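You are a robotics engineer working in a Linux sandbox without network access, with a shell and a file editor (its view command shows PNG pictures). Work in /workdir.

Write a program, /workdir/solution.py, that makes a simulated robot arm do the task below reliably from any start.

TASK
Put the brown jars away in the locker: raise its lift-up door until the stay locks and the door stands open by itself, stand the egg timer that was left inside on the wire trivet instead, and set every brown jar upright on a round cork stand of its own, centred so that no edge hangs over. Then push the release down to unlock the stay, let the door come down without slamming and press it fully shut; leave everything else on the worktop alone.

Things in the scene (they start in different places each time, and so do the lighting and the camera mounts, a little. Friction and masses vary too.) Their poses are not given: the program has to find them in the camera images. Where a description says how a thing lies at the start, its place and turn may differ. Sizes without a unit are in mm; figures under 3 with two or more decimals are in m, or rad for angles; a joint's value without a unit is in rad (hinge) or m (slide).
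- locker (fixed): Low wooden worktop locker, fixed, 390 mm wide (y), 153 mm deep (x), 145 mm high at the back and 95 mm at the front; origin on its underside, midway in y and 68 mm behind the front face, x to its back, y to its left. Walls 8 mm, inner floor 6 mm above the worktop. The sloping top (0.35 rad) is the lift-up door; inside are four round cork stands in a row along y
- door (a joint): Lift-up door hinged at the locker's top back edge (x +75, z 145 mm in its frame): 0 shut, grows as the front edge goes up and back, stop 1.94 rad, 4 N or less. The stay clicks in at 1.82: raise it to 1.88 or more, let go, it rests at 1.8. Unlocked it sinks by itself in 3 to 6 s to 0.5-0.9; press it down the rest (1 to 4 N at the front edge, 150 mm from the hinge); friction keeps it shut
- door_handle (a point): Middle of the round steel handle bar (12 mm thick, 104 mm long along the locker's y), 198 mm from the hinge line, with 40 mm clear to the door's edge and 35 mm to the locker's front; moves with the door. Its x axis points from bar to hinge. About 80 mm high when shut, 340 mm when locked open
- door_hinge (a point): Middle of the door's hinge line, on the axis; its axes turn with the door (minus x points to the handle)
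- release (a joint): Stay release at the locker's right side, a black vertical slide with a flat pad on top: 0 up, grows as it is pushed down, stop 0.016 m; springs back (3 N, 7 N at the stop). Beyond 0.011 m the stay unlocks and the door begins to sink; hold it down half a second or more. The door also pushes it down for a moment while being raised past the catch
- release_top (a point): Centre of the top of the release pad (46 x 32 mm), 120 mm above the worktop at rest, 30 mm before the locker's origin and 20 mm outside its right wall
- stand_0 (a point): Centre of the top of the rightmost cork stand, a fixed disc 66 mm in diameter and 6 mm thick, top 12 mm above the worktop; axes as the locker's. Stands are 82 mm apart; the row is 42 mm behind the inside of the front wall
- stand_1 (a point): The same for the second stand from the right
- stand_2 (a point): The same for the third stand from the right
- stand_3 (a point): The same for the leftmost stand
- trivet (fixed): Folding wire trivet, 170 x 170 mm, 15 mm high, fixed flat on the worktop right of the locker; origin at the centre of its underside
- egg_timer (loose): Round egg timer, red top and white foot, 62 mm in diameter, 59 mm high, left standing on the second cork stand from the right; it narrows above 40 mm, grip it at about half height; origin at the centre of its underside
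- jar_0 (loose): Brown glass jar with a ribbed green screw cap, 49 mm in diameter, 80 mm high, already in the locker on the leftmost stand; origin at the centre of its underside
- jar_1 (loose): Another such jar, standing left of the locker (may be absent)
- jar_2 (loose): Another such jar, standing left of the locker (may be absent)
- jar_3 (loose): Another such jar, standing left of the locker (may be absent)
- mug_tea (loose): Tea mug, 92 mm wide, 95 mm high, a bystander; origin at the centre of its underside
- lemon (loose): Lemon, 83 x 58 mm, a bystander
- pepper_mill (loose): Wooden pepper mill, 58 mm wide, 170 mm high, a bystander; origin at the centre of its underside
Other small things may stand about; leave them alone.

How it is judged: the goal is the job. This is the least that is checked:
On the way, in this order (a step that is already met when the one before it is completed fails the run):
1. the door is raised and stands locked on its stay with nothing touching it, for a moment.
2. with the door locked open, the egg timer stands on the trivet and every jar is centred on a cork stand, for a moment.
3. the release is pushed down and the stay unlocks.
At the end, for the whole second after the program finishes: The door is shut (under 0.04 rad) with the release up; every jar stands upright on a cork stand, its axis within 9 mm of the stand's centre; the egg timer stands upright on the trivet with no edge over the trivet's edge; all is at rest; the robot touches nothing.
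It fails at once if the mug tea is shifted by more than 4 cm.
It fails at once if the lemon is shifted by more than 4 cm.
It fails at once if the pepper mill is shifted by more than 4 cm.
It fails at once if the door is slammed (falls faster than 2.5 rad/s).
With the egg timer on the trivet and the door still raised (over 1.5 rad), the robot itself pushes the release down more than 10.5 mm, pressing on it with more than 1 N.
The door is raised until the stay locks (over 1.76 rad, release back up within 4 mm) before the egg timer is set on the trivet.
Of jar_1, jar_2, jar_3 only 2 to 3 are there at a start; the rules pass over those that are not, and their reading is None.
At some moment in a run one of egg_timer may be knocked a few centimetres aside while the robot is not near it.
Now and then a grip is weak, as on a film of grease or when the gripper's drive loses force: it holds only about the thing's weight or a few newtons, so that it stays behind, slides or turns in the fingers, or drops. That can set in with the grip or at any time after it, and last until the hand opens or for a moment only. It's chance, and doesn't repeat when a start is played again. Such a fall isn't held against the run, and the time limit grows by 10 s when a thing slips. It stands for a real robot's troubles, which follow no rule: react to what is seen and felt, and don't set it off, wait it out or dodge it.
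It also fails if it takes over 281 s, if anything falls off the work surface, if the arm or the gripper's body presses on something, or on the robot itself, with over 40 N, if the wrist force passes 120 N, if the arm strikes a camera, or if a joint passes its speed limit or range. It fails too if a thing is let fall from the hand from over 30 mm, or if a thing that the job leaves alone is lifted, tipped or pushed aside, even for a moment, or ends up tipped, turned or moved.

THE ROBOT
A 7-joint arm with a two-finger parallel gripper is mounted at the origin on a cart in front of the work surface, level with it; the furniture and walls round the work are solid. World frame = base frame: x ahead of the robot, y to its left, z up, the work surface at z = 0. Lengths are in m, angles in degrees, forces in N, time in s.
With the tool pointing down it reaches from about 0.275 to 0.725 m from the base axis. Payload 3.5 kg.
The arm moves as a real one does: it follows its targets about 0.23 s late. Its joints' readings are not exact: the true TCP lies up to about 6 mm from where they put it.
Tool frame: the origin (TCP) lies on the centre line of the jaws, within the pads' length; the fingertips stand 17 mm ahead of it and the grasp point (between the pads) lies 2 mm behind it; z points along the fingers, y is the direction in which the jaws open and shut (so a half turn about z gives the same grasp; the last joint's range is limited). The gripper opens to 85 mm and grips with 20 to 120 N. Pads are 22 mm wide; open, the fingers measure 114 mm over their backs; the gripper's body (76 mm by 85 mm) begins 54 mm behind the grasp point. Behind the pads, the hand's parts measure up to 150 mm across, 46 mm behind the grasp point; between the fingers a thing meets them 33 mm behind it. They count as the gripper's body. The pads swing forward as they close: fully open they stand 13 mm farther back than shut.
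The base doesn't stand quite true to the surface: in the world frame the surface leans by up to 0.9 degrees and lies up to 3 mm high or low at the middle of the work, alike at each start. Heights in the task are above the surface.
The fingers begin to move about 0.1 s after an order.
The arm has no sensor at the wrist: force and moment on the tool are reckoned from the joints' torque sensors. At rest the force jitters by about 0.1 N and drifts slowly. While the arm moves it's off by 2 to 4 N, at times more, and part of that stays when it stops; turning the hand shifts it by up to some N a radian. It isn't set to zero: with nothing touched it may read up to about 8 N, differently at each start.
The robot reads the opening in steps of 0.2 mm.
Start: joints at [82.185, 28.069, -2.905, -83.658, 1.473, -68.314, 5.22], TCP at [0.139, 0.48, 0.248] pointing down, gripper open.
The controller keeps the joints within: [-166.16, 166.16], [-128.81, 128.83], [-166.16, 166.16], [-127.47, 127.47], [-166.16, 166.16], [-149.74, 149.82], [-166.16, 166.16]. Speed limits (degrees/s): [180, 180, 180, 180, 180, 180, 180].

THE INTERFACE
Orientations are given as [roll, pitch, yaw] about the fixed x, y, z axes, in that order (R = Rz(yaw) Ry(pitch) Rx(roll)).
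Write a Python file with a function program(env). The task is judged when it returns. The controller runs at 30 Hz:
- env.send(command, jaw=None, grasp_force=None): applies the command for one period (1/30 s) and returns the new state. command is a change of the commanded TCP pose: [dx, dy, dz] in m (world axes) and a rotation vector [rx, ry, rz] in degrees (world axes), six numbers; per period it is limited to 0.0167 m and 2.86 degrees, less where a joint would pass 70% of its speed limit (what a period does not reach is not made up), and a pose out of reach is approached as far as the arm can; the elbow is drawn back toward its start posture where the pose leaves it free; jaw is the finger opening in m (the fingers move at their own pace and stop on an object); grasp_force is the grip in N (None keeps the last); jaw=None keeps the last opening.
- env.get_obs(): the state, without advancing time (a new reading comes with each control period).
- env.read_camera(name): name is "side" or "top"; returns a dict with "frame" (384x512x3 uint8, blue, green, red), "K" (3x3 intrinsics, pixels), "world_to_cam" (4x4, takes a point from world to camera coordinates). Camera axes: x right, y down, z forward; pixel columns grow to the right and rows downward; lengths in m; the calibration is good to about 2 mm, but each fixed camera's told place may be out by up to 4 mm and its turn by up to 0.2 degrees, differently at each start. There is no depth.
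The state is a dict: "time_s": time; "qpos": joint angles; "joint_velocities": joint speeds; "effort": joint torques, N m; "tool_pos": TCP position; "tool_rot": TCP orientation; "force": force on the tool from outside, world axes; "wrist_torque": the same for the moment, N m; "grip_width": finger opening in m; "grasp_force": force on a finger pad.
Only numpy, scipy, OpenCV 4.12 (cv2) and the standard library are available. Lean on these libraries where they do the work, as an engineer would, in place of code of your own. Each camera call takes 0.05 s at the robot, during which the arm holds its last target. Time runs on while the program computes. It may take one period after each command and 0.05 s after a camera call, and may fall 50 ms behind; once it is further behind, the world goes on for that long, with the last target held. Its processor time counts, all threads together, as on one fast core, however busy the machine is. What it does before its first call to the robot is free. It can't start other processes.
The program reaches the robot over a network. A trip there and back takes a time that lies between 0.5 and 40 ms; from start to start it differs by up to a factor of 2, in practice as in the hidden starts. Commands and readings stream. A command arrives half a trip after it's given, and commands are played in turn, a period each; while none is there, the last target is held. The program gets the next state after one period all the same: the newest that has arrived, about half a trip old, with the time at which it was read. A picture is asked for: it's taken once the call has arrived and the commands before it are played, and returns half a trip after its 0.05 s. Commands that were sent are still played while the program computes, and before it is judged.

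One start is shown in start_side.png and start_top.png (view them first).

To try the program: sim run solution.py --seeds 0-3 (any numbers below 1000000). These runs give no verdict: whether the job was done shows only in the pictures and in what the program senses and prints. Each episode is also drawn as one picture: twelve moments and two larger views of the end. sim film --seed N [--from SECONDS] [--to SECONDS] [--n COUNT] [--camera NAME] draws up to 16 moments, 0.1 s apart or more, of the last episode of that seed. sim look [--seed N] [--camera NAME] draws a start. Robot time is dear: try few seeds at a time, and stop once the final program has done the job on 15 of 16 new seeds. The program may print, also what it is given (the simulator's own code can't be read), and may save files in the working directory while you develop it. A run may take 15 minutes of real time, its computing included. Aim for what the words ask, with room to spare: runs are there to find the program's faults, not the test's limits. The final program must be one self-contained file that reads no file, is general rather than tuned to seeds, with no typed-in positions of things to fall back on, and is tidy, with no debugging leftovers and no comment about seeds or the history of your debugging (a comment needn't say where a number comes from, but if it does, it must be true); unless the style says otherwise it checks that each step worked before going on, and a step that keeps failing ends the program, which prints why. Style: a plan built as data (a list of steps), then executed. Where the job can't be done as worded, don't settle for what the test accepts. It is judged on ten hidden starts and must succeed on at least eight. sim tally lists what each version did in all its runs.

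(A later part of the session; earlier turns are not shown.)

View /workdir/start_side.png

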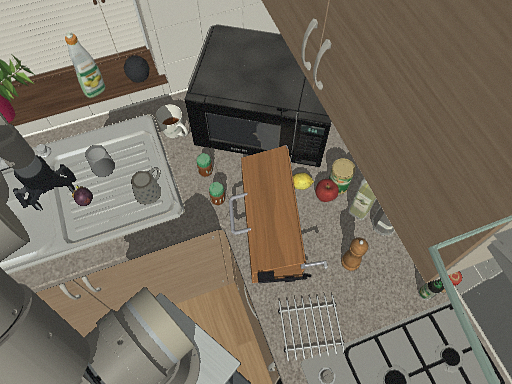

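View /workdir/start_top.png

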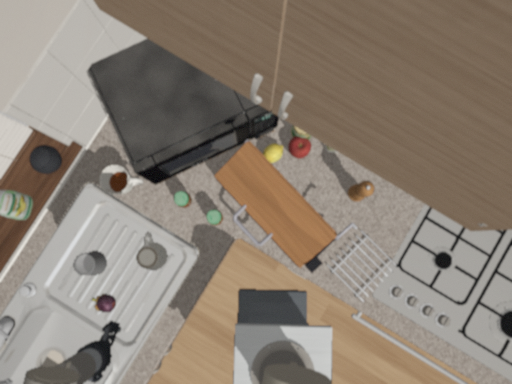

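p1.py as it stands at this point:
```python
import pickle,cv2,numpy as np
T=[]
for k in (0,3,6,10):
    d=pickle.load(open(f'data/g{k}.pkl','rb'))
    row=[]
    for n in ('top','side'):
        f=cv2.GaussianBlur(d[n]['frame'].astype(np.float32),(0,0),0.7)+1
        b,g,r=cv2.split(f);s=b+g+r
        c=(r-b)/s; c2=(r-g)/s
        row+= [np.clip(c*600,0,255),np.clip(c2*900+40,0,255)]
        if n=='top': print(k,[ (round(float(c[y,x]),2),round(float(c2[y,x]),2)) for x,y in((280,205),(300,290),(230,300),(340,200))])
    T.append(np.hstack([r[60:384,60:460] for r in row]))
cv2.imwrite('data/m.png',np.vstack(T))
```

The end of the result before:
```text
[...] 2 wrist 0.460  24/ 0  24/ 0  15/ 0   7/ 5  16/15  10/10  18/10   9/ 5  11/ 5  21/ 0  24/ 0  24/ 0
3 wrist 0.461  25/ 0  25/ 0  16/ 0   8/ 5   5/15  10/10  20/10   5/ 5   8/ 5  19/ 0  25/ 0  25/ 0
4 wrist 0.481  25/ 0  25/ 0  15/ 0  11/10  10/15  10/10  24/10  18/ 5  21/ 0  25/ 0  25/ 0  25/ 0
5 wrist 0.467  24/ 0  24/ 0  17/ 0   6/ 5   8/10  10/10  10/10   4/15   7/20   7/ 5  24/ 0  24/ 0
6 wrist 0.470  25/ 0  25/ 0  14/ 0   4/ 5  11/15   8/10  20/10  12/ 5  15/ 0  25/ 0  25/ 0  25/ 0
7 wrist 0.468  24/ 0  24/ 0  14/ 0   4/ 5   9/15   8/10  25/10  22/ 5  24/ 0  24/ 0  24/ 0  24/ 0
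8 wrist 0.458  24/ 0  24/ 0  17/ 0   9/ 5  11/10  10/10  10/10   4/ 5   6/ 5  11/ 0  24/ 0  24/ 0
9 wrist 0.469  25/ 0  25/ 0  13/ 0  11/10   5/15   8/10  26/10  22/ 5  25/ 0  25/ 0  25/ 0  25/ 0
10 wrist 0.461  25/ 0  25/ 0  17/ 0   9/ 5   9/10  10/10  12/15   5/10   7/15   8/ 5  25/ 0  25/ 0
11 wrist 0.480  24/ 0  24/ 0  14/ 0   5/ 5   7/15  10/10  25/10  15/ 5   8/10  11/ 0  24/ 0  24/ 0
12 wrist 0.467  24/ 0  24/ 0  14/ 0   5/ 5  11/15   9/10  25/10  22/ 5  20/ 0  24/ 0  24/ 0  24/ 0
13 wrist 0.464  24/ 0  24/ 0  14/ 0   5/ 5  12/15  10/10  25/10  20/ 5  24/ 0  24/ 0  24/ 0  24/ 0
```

```bash
cd /workdir; sim run solution.py --seeds 112,200-202
```

```text
seed 112: ran (107.82 s, 0.05 s of it while the program computed)
  peaks (forces smoothed over 0.04 s; joint_speed as a share of its limit): {'wrist_N': 32.38, 'joint_speed': 0.68}
  printed:
      0.4 s  raise the door until the stay locks (try 1)
             door 1.86 rad; timer 332 mm from the trivet's centre; jars off their stands' centres: 2.3 mm
     17.4 s  stand the egg timer on the trivet (try 1)
             door 1.86 rad; timer 63 mm from the trivet's centre; jars off their stands' centres: 2.3 mm
     35.4 s  stand the egg timer on the trivet (try 2)
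             door 1.86 rad; timer 6 mm from the trivet's centre; jars off their stands' centres: 2.3 mm
     53.7 s  have 2 jars centred on stands (try 1)
             door 1.86 rad; timer 6 mm from the trivet's centre; jars off their stands' centres: 2.4 mm, 2.5 mm
     68.6 s  have 3 jars centred on stands (try 1)
             door 1.86 rad; timer 6 mm from the trivet's centre; jars off their stands' centres: 2.3 mm, 2.5 mm, 1.3 mm
     84.0 s  push the release (try 1)
             door 0.84 rad; timer 6 mm from the trivet's centre; jars off their stands' centres: -
     95.2 s  press the door shut (try 1)
             door 0.00 rad; timer 6 mm from the trivet's centre; jars off their stands' centres: -
    Done: every step was checked.
seed 200: ran (89.53 s, 0.06 s of it while the program computed)
  peaks (forces smoothed over 0.04 s; joint_speed as a share of its limit): {'wrist_N': 28.41, 'joint_speed': 0.67}
  printed:
      0.3 s  raise the door until the stay locks (try 1)
             door 1.86 rad; timer 329 mm from the trivet's centre; jars off their stands' centres: 3.3 mm
     17.5 s  stand the egg timer on the trivet (try 1)
             door 1.86 rad; timer 5 mm from the trivet's centre; jars off their stands' centres: 3.3 mm
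     35.3 s  have 2 jars centred on stands (try 1)
             door 1.86 rad; timer 5 mm from the trivet's centre; jars off their stands' centres: 3.3 mm, 2.1 mm
     50.2 s  have 3 jars centred on stands (try 1)
             door 1.86 rad; timer 5 mm from the trivet's centre; jars off their stands' centres: 3.3 mm, 2.1 mm, 2.5 mm
     65.6 s  push the release (try 1)
             door 0.84 rad; timer 5 mm from the trivet's centre; jars off their stands' centres: -
     76.9 s  press the door shut (try 1)
             door 0.00 rad; timer 5 mm from the trivet's centre; jars off their stands' centres: -
    Done: every step was checked.
seed 201: ran (126.5 s)
  peaks (forces smoothed over 0.04 s; joint_speed as a share of its limit): {'wrist_N': 37.7, 'joint_speed': 0.67}
  printed:
      0.3 s  raise the door until the stay locks (try 1)
             door 1.86 rad; timer 296 mm from the trivet's centre; jars off their stands' centres: 3.2 mm
     17.6 s  stand the egg timer on the trivet (try 1)
             door 1.86 rad; timer 1 mm from the trivet's centre; jars off their stands' centres: 3.3 mm
     35.8 s  have 2 jars centred on stands (try 1)
             door 1.86 rad; timer 67 mm from the trivet's centre; jars off their stands' centres: 3.2 mm, 4.2 mm
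     50.6 s  have 3 jars centred on stands (try 1)
             door 1.86 rad; timer 67 mm from the trivet's centre; jars off their stands' centres: 3.2 mm, 4.2 mm, 3.9 mm
     66.0 s  have 4 jars centred on stands (try 1)
             door 1.86 rad; timer 67 mm from the trivet's centre; jars off their stands' centres: 3.3 mm, 4.2 mm, 3.9 mm, 0.5 mm
     82.8 s  stand the egg timer on the trivet (try 1)
             door 1.86 rad; timer 6 mm from the trivet's centre; jars off their stands' centres: 3.2 mm, 4.2 mm, 3.9 mm, 0.5 mm
    102.2 s  push the release (try 1)
             door 0.84 rad; timer 6 mm from the trivet's centre; jars off their stands' centres: -
    113.7 s  press the door shut (try 1)
             door 0.00 rad; timer 6 mm from the trivet's centre; jars off their stands' centres: -
    Done: every step was checked.
seed 202: ran (90.71 s)
  peaks (forces smoothed over 0.04 s; joint_speed as a share of its limit): {'wrist_N': 30.43, 'joint_speed': 0.66}
  printed:
      0.3 s  raise the door until the stay locks (try 1)
             door 1.86 rad; timer 321 mm from the trivet's centre; jars off their stands' centres: 3.7 mm
     17.5 s  stand the egg timer on the trivet (try 1)
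             door 1.86 rad; timer 46 mm from the trivet's centre; jars off their stands' centres: 3.7 mm
     35.3 s  have 2 jars centred on stands (try 1)
             door 1.86 rad; timer 46 mm from the trivet's centre; jars off their stands' centres: 3.7 mm, 4.1 mm
     50.1 s  have 3 jars centred on stands (try 1)
             door 1.86 rad; timer 46 mm from the trivet's centre; jars off their stands' centres: 3.7 mm, 4.0 mm, 1.3 mm
     65.5 s  push the release (try 1)
             door 0.87 rad; timer 46 mm from the trivet's centre; jars off their stands' centres: -
     77.0 s  press the door shut (try 1)
             door 0.00 rad; timer 46 mm from the trivet's centre; jars off their stands' centres: -
    Done: every step was checked.
seed 112 drawn, picture: /workdir/pics/film_45_112.png
seed 200 drawn, picture: /workdir/pics/film_45_200.png
seed 201 drawn, picture: /workdir/pics/film_45_201.png
seed 202 drawn, picture: /workdir/pics/film_45_202.png
4 run
```

```bash
cd /workdir; sim run solution.py --seeds 203-206 > r1.txt; sim run solution.py --seeds 207-210 > r2.txt; cat r1.txt r2.txt | sed "s/from the trivet's centre//;s/ off their stands' centres//"
```

```text
seed 203: ran (109.03 s, 0.05 s of it while the program computed)
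  peaks (forces smoothed over 0.04 s; joint_speed as a share of its limit): {'wrist_N': 29.94, 'joint_speed': 0.67}
  printed:
      0.3 s  raise the door until the stay locks (try 1)
             door 1.86 rad; timer 319 mm ; jars: 4.0 mm
     17.5 s  stand the egg timer on the trivet (try 1)
             door 1.86 rad; timer 53 mm ; jars: 3.8 mm
     35.3 s  stand the egg timer on the trivet (try 2)
             door 1.86 rad; timer 3 mm ; jars: 3.8 mm
     54.5 s  have 2 jars centred on stands (try 1)
             door 1.86 rad; timer 3 mm ; jars: 3.8 mm, 3.1 mm
     69.5 s  have 3 jars centred on stands (try 1)
             door 1.86 rad; timer 3 mm ; jars: 3.8 mm, 3.1 mm, 1.1 mm
     84.8 s  push the release (try 1)
             door 0.87 rad; timer 3 mm ; jars: -
     96.2 s  press the door shut (try 1)
             door 0.00 rad; timer 3 mm ; jars: -
    Done: every step was checked.
seed 204: ran (124.99 s)
  peaks (forces smoothed over 0.04 s; joint_speed as a share of its limit): {'wrist_N': 32.03, 'joint_speed': 0.67}
  printed:
      0.3 s  raise the door until the stay locks (try 1)
             door 1.86 rad; timer 354 mm ; jars: 3.3 mm
     17.4 s  stand the egg timer on the trivet (try 1)
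             door 1.86 rad; timer 4 mm ; jars: 3.5 mm
     35.3 s  have 2 jars centred on stands (try 1)
             door 1.86 rad; timer 4 mm ; jars: 3.2 mm, 2.7 mm
     50.2 s  have 3 jars centred on stands (try 1)
             door 1.86 rad; timer 71 mm ; jars: 3.4 mm, 2.6 mm, 1.9 mm
     65.5 s  have 4 jars centred on stands (try 1)
             door 1.86 rad; timer 71 mm ; jars: 3.2 mm, 2.6 mm, 1.9 mm, 2.9 mm
     81.9 s  stand the egg timer on the trivet (try 1)
             door 1.86 rad; timer 6 mm ; jars: 3.4 mm, 2.6 mm, 1.9 mm, 2.9 mm
    100.3 s  push the release (try 1)
             door 0.87 rad; timer 6 mm ; jars: -
    111.5 s  press the door shut (try 1)
             door 0.00 rad; timer 6 mm ; jars: -
    Done: every step was checked.
seed 205: ran (126.12 s, 0.05 s of it while the program computed)
  peaks (forces smoothed over 0.04 s; joint_speed as a share of its limit): {'wrist_N': 30.15, 'joint_speed': 0.67}
  printed:
      0.3 s  raise the door until the stay locks (try 1)
             door 1.86 rad; timer 312 mm ; jars: 3.1 mm
     17.5 s  stand the egg timer on the trivet (try 1)
             door 1.86 rad; timer 2 mm ; jars: 3.5 mm
     35.5 s  have 2 jars centred on stands (try 1)
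             door 1.86 rad; timer 68 mm ; jars: 3.3 mm, 2.4 mm
     50.5 s  have 3 jars centred on stands (try 1)
             door 1.86 rad; timer 68 mm ; jars: 3.2 mm, 2.4 mm, 2.4 mm
     66.0 s  have 4 jars centred on stands (try 1)
             door 1.86 rad; timer 68 mm ; jars: 3.3 mm, 2.4 mm, 2.4 mm, 1.1 mm
     82.2 s  stand the egg timer on the trivet (try 1)
             door 1.86 rad; timer 5 mm ; jars: 3.2 mm, 2.4 mm, 2.3 mm, 1.1 mm
    101.9 s  push the release (try 1)
             door 0.87 rad; timer 5 mm ; jars: -
    113.3 s  press the door shut (try 1)
             door 0.00 rad; timer 5 mm ; jars: -
    Done: every step was checked.
seed 206: ran (110.41 s, 0.07 s of it while the program computed)
  peaks (forces smoothed over 0.04 s; joint_speed as a share of its limit): {'wrist_N': 29.96, 'joint_speed': 0.66}
  printed:
      0.4 s  raise the door until the stay locks (try 1)
             door 1.86 rad; timer 323 mm ; jars: 1.5 mm
     17.6 s  stand the egg timer on the trivet (try 1)
             door 1.86 rad; timer 4 mm ; jars: 1.6 mm
     35.7 s  have 2 jars centred on stands (try 1)
             door 1.86 rad; timer 4 mm ; jars: 1.6 mm, 0.6 mm
     50.4 s  have 3 jars centred on stands (try 1)
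             door 1.86 rad; timer 52 mm ; jars: 1.4 mm, 0.8 mm, 0.9 mm
     66.8 s  stand the egg timer on the trivet (try 1)
             door 1.86 rad; timer 4 mm ; jars: 1.6 mm, 0.6 mm, 0.8 mm
     85.3 s  push the release (try 1)
             door 0.87 rad; timer 4 mm ; jars: -
     96.7 s  press the door shut (try 1)
             door 0.00 rad; timer 4 mm ; jars: -
    Done: every step was checked.
seed 203 drawn, picture: /workdir/pics/film_49_203.png
seed 204 drawn, picture: /workdir/pics/film_49_204.png
seed 205 drawn, picture: /workdir/pics/film_49_205.png
seed 206 drawn, picture: /workdir/pics/film_49_206.png
4 run
seed 207: ran (91.02 s, 0.12 s of it while the program computed)
  peaks (forces smoothed over 0.04 s; joint_speed as a share of its limit): {'wrist_N': 29.33, 'joint_speed': 0.66}
  printed:
      0.3 s  raise the door until the stay locks (try 1)
             door 1.86 rad; timer 268 mm ; jars: 3.0 mm
     17.5 s  stand the egg timer on the trivet (try 1)
             door 1.86 rad; timer 5 mm ; jars: 2.8 mm
     35.2 s  have 2 jars centred on stands (try 1)
             door 1.86 rad; timer 5 mm ; jars: 2.7 mm, 2.6 mm
     50.5 s  have 3 jars centred on stands (try 1)
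             door 1.86 rad; timer 5 mm ; jars: 2.9 mm, 2.6 mm, 1.6 mm
     66.0 s  push the release (try 1)
             door 0.87 rad; timer 5 mm ; jars: -
     77.4 s  press the door shut (try 1)
             door 0.00 rad; timer 5 mm ; jars: -
    Done: every step was checked.
seed 208: ran (139.45 s, 0.07 s of it while the program computed)
  peaks (forces smoothed over 0.04 s; joint_speed as a share of its limit): {'wrist_N': 30.64, 'joint_speed': 0.66}
  printed:
      0.3 s  raise the door until the stay locks (try 1)
             door 1.86 rad; timer 357 mm ; jars: 3.5 mm
     17.5 s  stand the egg timer on the trivet (try 1)
             door 1.86 rad; timer 2 mm ; jars: 3.6 mm
     35.5 s  have 2 jars centred on stands (try 1)
             door 1.86 rad; timer 59 mm ; jars: 3.5 mm, 3.8 mm
     50.0 s  have 3 jars centred on stands (try 1)
             door 1.86 rad; timer 59 mm ; jars: 3.5 mm, 3.7 mm, 6.4 mm
     67.0 s  have 3 jars centred on stands (try 2)
             door 1.86 rad; timer 59 mm ; jars: 3.5 mm, 3.5 mm, 2.5 mm
     81.1 s  have 4 jars centred on stands (try 1)
             door 1.86 rad; timer 59 mm ; jars: 3.5 mm, 3.8 mm, 2.5 mm, 4.8 mm
     97.1 s  stand the egg timer on the trivet (try 1)
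             door 1.86 rad; timer 5 mm ; jars: 3.5 mm, 3.7 mm, 2.5 mm, 4.8 mm
    115.4 s  push the release (try 1)
             door 0.84 rad; timer 5 mm ; jars: -
    126.8 s  press the door shut (try 1)
             door 0.00 rad; timer 5 mm ; jars: -
    Done: every step was checked.
seed 209: ran (107.36 s, 0.12 s of it while the program computed)
  peaks (forces smoothed over 0.04 s; joint_speed as a share of its limit): {'wrist_N': 31.95, 'joint_speed': 0.67}
  printed:
      0.4 s  raise the door until the stay locks (try 1)
             door 1.86 rad; timer 356 mm ; jars: 3.7 mm
     17.6 s  stand the egg timer on the trivet (try 1)
             door 1.86 rad; timer 5 mm ; jars: 3.6 mm
     35.5 s  have 2 jars centred on stands (try 1)
             door 1.86 rad; timer 5 mm ; jars: 3.7 mm, 1.1 mm
     50.2 s  have 3 jars centred on stands (try 1)
             door 1.86 rad; timer 5 mm ; jars: 3.7 mm, 1.1 mm, 1.0 mm
     66.9 s  have 4 jars centred on stands (try 1)
             door 1.86 rad; timer 5 mm ; jars: 3.7 mm, 1.1 mm, 0.9 mm, 3.4 mm
     83.5 s  push the release (try 1)
             door 0.84 rad; timer 5 mm ; jars: -
     94.7 s  press the door shut (try 1)
             door 0.00 rad; timer 5 mm ; jars: -
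    Done: every step was checked.
seed 210: ran (125.31 s, 0.09 s of it while the program computed)
  peaks (forces smoothed over 0.04 s; joint_speed as a share of its limit): {'wrist_N': 30.91, 'joint_speed': 0.66}
  printed:
      0.4 s  raise the door until the stay locks (try 1)
             door 1.83 rad; timer 326 mm ; jars: 1.9 mm
     17.6 s  stand the egg timer on the trivet (try 1)
             door 1.83 rad; timer 48 mm ; jars: 1.9 mm
     35.4 s  stand the egg timer on the trivet (try 2)
             door 1.83 rad; timer 5 mm ; jars: 1.9 mm
     53.9 s  have 2 jars centred on stands (try 1)
             door 1.83 rad; timer 5 mm ; jars: 1.9 mm, 2.3 mm
     68.7 s  have 3 jars centred on stands (try 1)
             door 1.83 rad; timer 5 mm ; jars: 1.9 mm, 2.3 mm, 1.8 mm
     84.1 s  have 4 jars centred on stands (try 1)
             door 1.83 rad; timer 5 mm ; jars: 1.9 mm, 2.3 mm, 1.8 mm, 4.6 mm
    101.1 s  push the release (try 1)
             door 0.84 rad; timer 5 mm ; jars: -
    112.5 s  press the door shut (try 1)
             door 0.00 rad; timer 5 mm ; jars: -
    Done: every step was checked.
seed 207 drawn, picture: /workdir/pics/film_53_207.png
seed 208 drawn, picture: /workdir/pics/film_53_208.png
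seed 209 drawn, picture: /workdir/pics/film_53_209.png
seed 210 drawn, picture: /workdir/pics/film_53_210.png
4 run
```

```bash
cd /workdir; sim run solution.py --seeds 211-215 | sed "s/from the trivet's centre//;s/ off their stands' centres//"; sim tally | tail -3; python3 - <<'E'
import cv2,glob,numpy as np
F=sorted(glob.glob('pics/film_*_2[01][0-9].png'),key=lambda f:f[-7:]);T=[]
for f in F:
    im=cv2.imread(f);t=im[740:1110,740:1110].copy();cv2.putText(t,f[-7:-4],(5,20),0,.7,(0,255,255),2);T.append(t)
print(len(T));cv2.imwrite('data/m.png',np.vstack([np.hstack(T[i:i+4]) for i in range(0,16,4)]))
E
```

View /workdir/data/m.png

```text
seed 211: ran (109.0 s, 0.12 s of it while the program computed)
  peaks (forces smoothed over 0.04 s; joint_speed as a share of its limit): {'wrist_N': 31.68, 'joint_speed': 0.66}
  printed:
      0.4 s  raise the door until the stay locks (try 1)
             door 1.86 rad; timer 322 mm ; jars: 2.6 mm
     17.6 s  stand the egg timer on the trivet (try 1)
             door 1.86 rad; timer 43 mm ; jars: 2.6 mm
     35.4 s  stand the egg timer on the trivet (try 2)
             door 1.86 rad; timer 4 mm ; jars: 2.6 mm
     53.6 s  have 2 jars centred on stands (try 1)
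             door 1.86 rad; timer 4 mm ; jars: 2.6 mm, 1.7 mm
     68.5 s  have 3 jars centred on stands (try 1)
             door 1.86 rad; timer 4 mm ; jars: 2.6 mm, 1.7 mm, 2.2 mm
     83.9 s  push the release (try 1)
             door 0.87 rad; timer 4 mm ; jars: -
     95.3 s  press the door shut (try 1)
             door 0.00 rad; timer 4 mm ; jars: -
    Done: every step was checked.
seed 212: ran (90.75 s, 0.07 s of it while the program computed)
  peaks (forces smoothed over 0.04 s; joint_speed as a share of its limit): {'wrist_N': 30.72, 'joint_speed': 0.65}
  printed:
      0.3 s  raise the door until the stay locks (try 1)
             door 1.86 rad; timer 301 mm ; jars: 1.6 mm
     17.6 s  stand the egg timer on the trivet (try 1)
             door 1.86 rad; timer 3 mm ; jars: 1.6 mm
     35.3 s  have 2 jars centred on stands (try 1)
             door 1.86 rad; timer 3 mm ; jars: 1.6 mm, 2.3 mm
     51.1 s  have 3 jars centred on stands (try 1)
             door 1.86 rad; timer 3 mm ; jars: 1.7 mm, 2.2 mm, 3.3 mm
     66.3 s  push the release (try 1)
             door 0.84 rad; timer 3 mm ; jars: -
     77.8 s  press the door shut (try 1)
             door 0.00 rad; timer 3 mm ; jars: -
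    Done: every step was checked.
seed 213: ran (89.85 s)
  peaks (forces smoothed over 0.04 s; joint_speed as a share of its limit): {'wrist_N': 30.91, 'joint_speed': 0.67}
  printed:
      0.3 s  raise the door until the stay locks (try 1)
             door 1.86 rad; timer 343 mm ; jars: 3.6 mm
     17.4 s  stand the egg timer on the trivet (try 1)
             door 1.86 rad; timer 6 mm ; jars: 3.6 mm
     34.6 s  have 2 jars centred on stands (try 1)
             door 1.86 rad; timer 6 mm ; jars: 3.5 mm, 3.3 mm
     50.1 s  have 3 jars centred on stands (try 1)
             door 1.86 rad; timer 6 mm ; jars: 3.6 mm, 3.2 mm, 0.4 mm
     65.9 s  push the release (try 1)
             door 0.87 rad; timer 6 mm ; jars: -
     77.1 s  press the door shut (try 1)
             door 0.00 rad; timer 6 mm ; jars: -
    Done: every step was checked.
seed 214: ran (109.19 s, 0.1 s of it while the program computed)
  peaks (forces smoothed over 0.04 s; joint_speed as a share of its limit): {'wrist_N': 32.94, 'joint_speed': 0.65}
  printed:
      0.4 s  raise the door until the stay locks (try 1)
             door 1.86 rad; timer 318 mm ; jars: 1.6 mm
     17.6 s  stand the egg timer on the trivet (try 1)
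             door 1.86 rad; timer 52 mm ; jars: 1.6 mm
     35.4 s  stand the egg timer on the trivet (try 2)
             door 1.86 rad; timer 2 mm ; jars: 1.6 mm
     53.9 s  have 2 jars centred on stands (try 1)
             door 1.86 rad; timer 2 mm ; jars: 1.6 mm, 3.8 mm
     68.6 s  have 3 jars centred on stands (try 1)
             door 1.86 rad; timer 1 mm ; jars: 1.6 mm, 3.8 mm, 2.1 mm
     83.9 s  push the release (try 1)
             door 0.87 rad; timer 2 mm ; jars: -
     95.5 s  press the door shut (try 1)
             door 0.00 rad; timer 2 mm ; jars: -
    Done: every step was checked.
seed 215: stopped at 83.67 s: the force at the wrist passed 120 N (83.67 s)
  peaks (forces smoothed over 0.04 s; joint_speed as a share of its limit): {'wrist_N': 120.81, 'joint_speed': 0.5}
  printed:
      0.3 s  raise the door until the stay locks (try 1)
             door 1.86 rad; timer 291 mm ; jars: 2.2 mm
     17.6 s  stand the egg timer on the trivet (try 1)
             door 1.86 rad; timer 1 mm ; jars: 2.2 mm
     35.2 s  have 2 jars centred on stands (try 1)
             door 1.86 rad; timer 65 mm ; jars: 2.2 mm, 7.3 mm
     50.1 s  have 2 jars centred on stands (try 2)
             door 1.86 rad; timer 65 mm ; jars: 2.2 mm, fallen
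     65.0 s  have 2 jars centred on stands (try 3)
             door 1.86 rad; timer 65 mm ; jars: 2.2 mm, fallen, 0.5 mm
     80.6 s  have 3 jars centred on stands (try 1)
seed 211 drawn, picture: /workdir/pics/film_58_211.png
seed 212 drawn, picture: /workdir/pics/film_58_212.png
seed 213 drawn, picture: /workdir/pics/film_58_213.png
seed 214 drawn, picture: /workdir/pics/film_58_214.png
seed 215 drawn, picture: /workdir/pics/film_58_215.png
5 run
version 8, solution.py: 16 runs, on seeds 100-115; peak wrist force 35 N, highest fall 0 mm, largest shift of a thing to be left alone 1 mm
version 9, dev.py: 3 runs, on seeds 100-101,103; peak wrist force 29 N, highest fall 0 mm, largest shift of a thing to be left alone 1 mm
version 10, solution.py as it stands: 17 runs, on seeds 112,200-215; peak wrist force 121 N, highest fall 0 mm, largest shift of a thing to be left alone 1 mm
16
```

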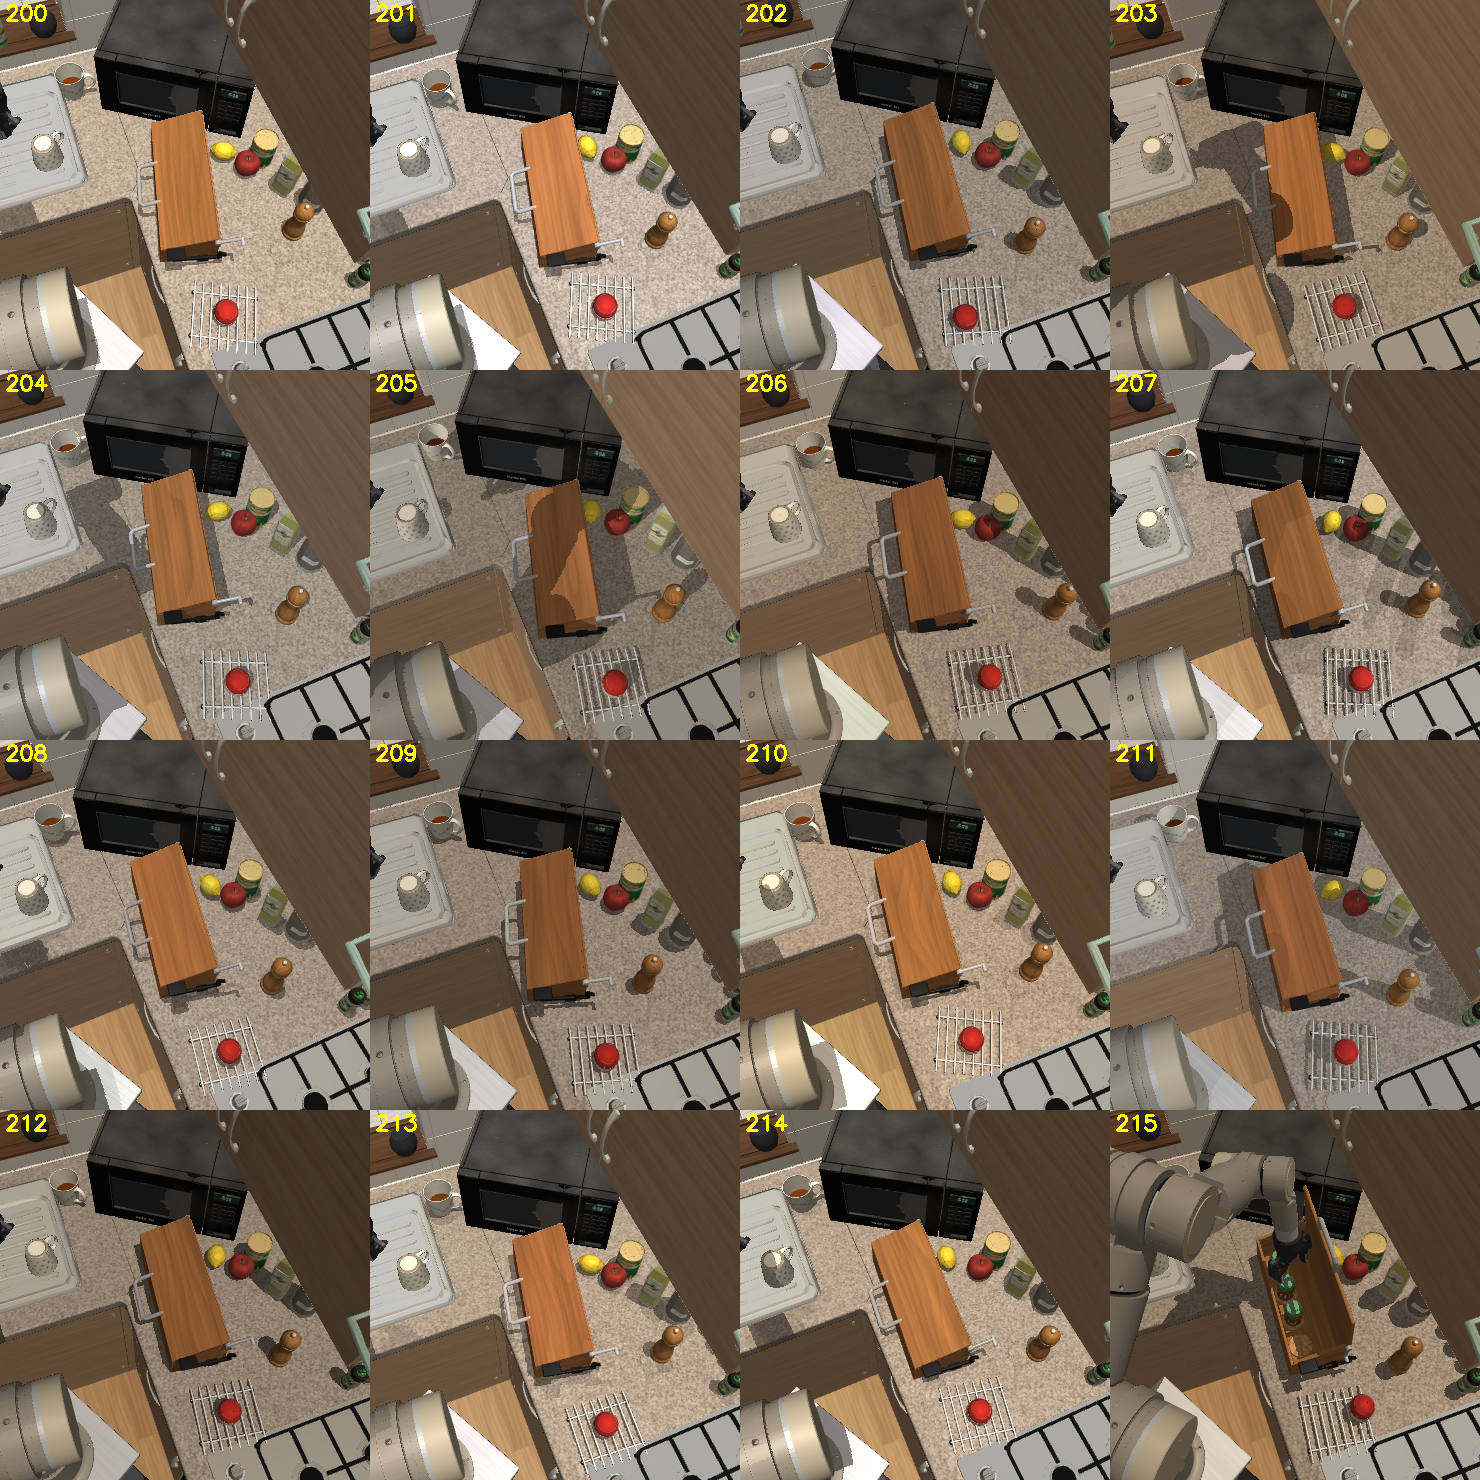

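```bash
cd /workdir; sim film --seed 215 --from 62 --to 83.7 --n 8 --camera top; python3 - <<'E'
import cv2,numpy as np
im=cv2.imread('pics/film_58_215.png')
a=im[790:1010,210:430];b=im[800:1020,820:1040]
cv2.imwrite('data/m.png',np.hstack([cv2.resize(x,None,fx=4,fy=4,interpolation=cv2.INTER_CUBIC) for x in (a,b)]))
E
ls -t pics | head -2
```

View /workdir/data/m.png

```text
picture: /workdir/pics/part_0_215.png
part_0_215.png
film_58_215.png
```

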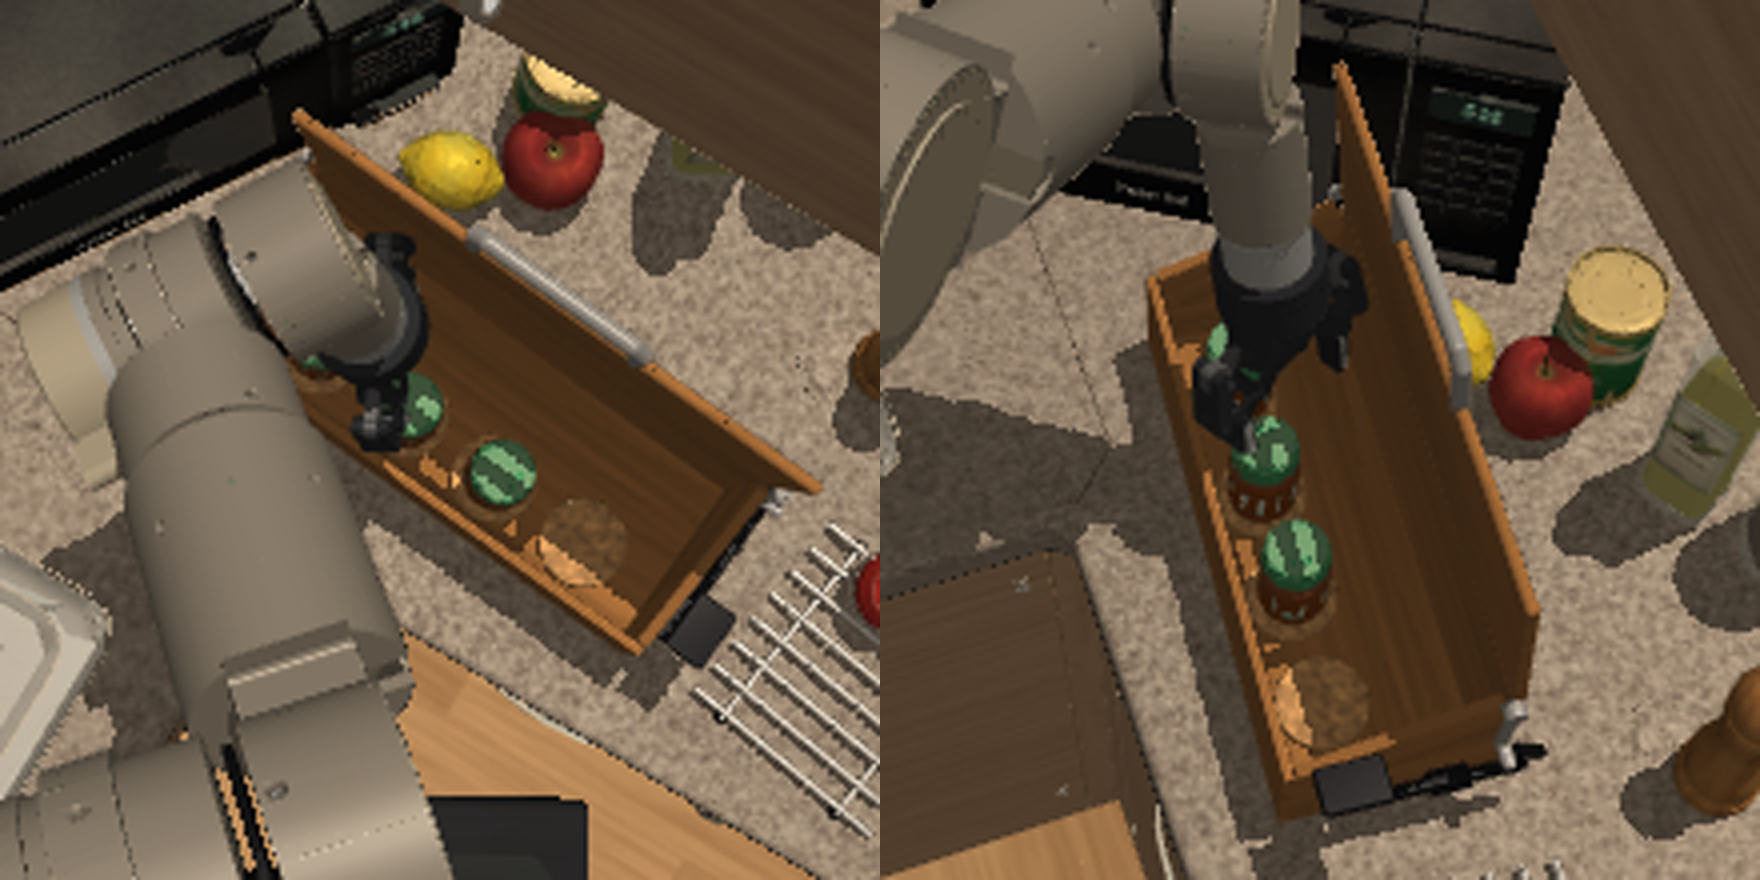

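```bash
cd /workdir; sim tally | tail -1; grep -n -i -E "seed|debug|pickle|open\(|imwrite|TODO" solution.py; grep -n -E "^(import|from) " solution.py; wc -l solution.py; sed -n '/^# -* the plan/,$p' solution.py
```

```text
version 10, solution.py as it stands: 17 runs, on seeds 112,200-215; peak wrist force 121 N, highest fall 0 mm, largest shift of a thing to be left alone 1 mm
9:from collections import namedtuple
10:from contextlib import contextmanager
11:from itertools import cycle
13:import cv2
14:import numpy as np
15:from scipy.ndimage import map_coordinates
16:from scipy.optimize import least_squares
17:from scipy.spatial import ConvexHull
18:from scipy.spatial.transform import Rotation
982 solution.py
# ---------------------------------------------------------------- the plan

# needs: a step that has to hold before each try of this one.
Step = namedtuple("Step", "name action check tries needs", defaults=[None])


def build_plan(robot):
    outside = len(robot.scene.jars)
    if not 1 <= outside < len(STANDS):
        raise Failure(f"{outside} jars are seen beside the locker")
    door_up = Step("raise the door until the stay locks", robot.raise_door, robot.door_is_locked, 4)
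    timer = Step("stand the egg timer on the trivet", robot.move_timer, robot.timer_is_on_trivet, 6, door_up)
    jars = [Step(f"have {count} jars centred on stands", robot.stow_jar,
                 lambda count=count: len(robot.stowed_jars()) >= count, 7, door_up)
            for count in range(2, outside + 2)]
    return [
        door_up,
        timer,
        *jars,
        timer,  # it may have been knocked aside meanwhile
        jars[-1],
        Step("push the release", robot.push_release, robot.door_is_released, 3),
        Step("press the door shut", robot.press_door, robot.door_is_shut, 3),
        timer._replace(needs=None),
    ]


def execute(robot, step):
    for attempt in range(1, step.tries + 1):
        if step.check():
            return
        if step.needs:
            execute(robot, step.needs)
        print(f"{robot.arm.state['time_s']:5.1f} s  {step.name} (try {attempt})")
        try:
            step.action()
        except Trouble as trouble:
            print(f"         {trouble}")
        robot.withdraw_and_look()
        print(f"         {robot.scene.summary()}")
    if not step.check():
        raise Failure(f"could not {step.name} in {step.tries} tries")


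def program(env):
    try:
        robot = Robot(env)
        for step in build_plan(robot):
            execute(robot, step)
    except (Failure, Trouble) as reason:
        print(f"Stopped: {reason}")
    else:
        print("Done: every step was checked.")
```

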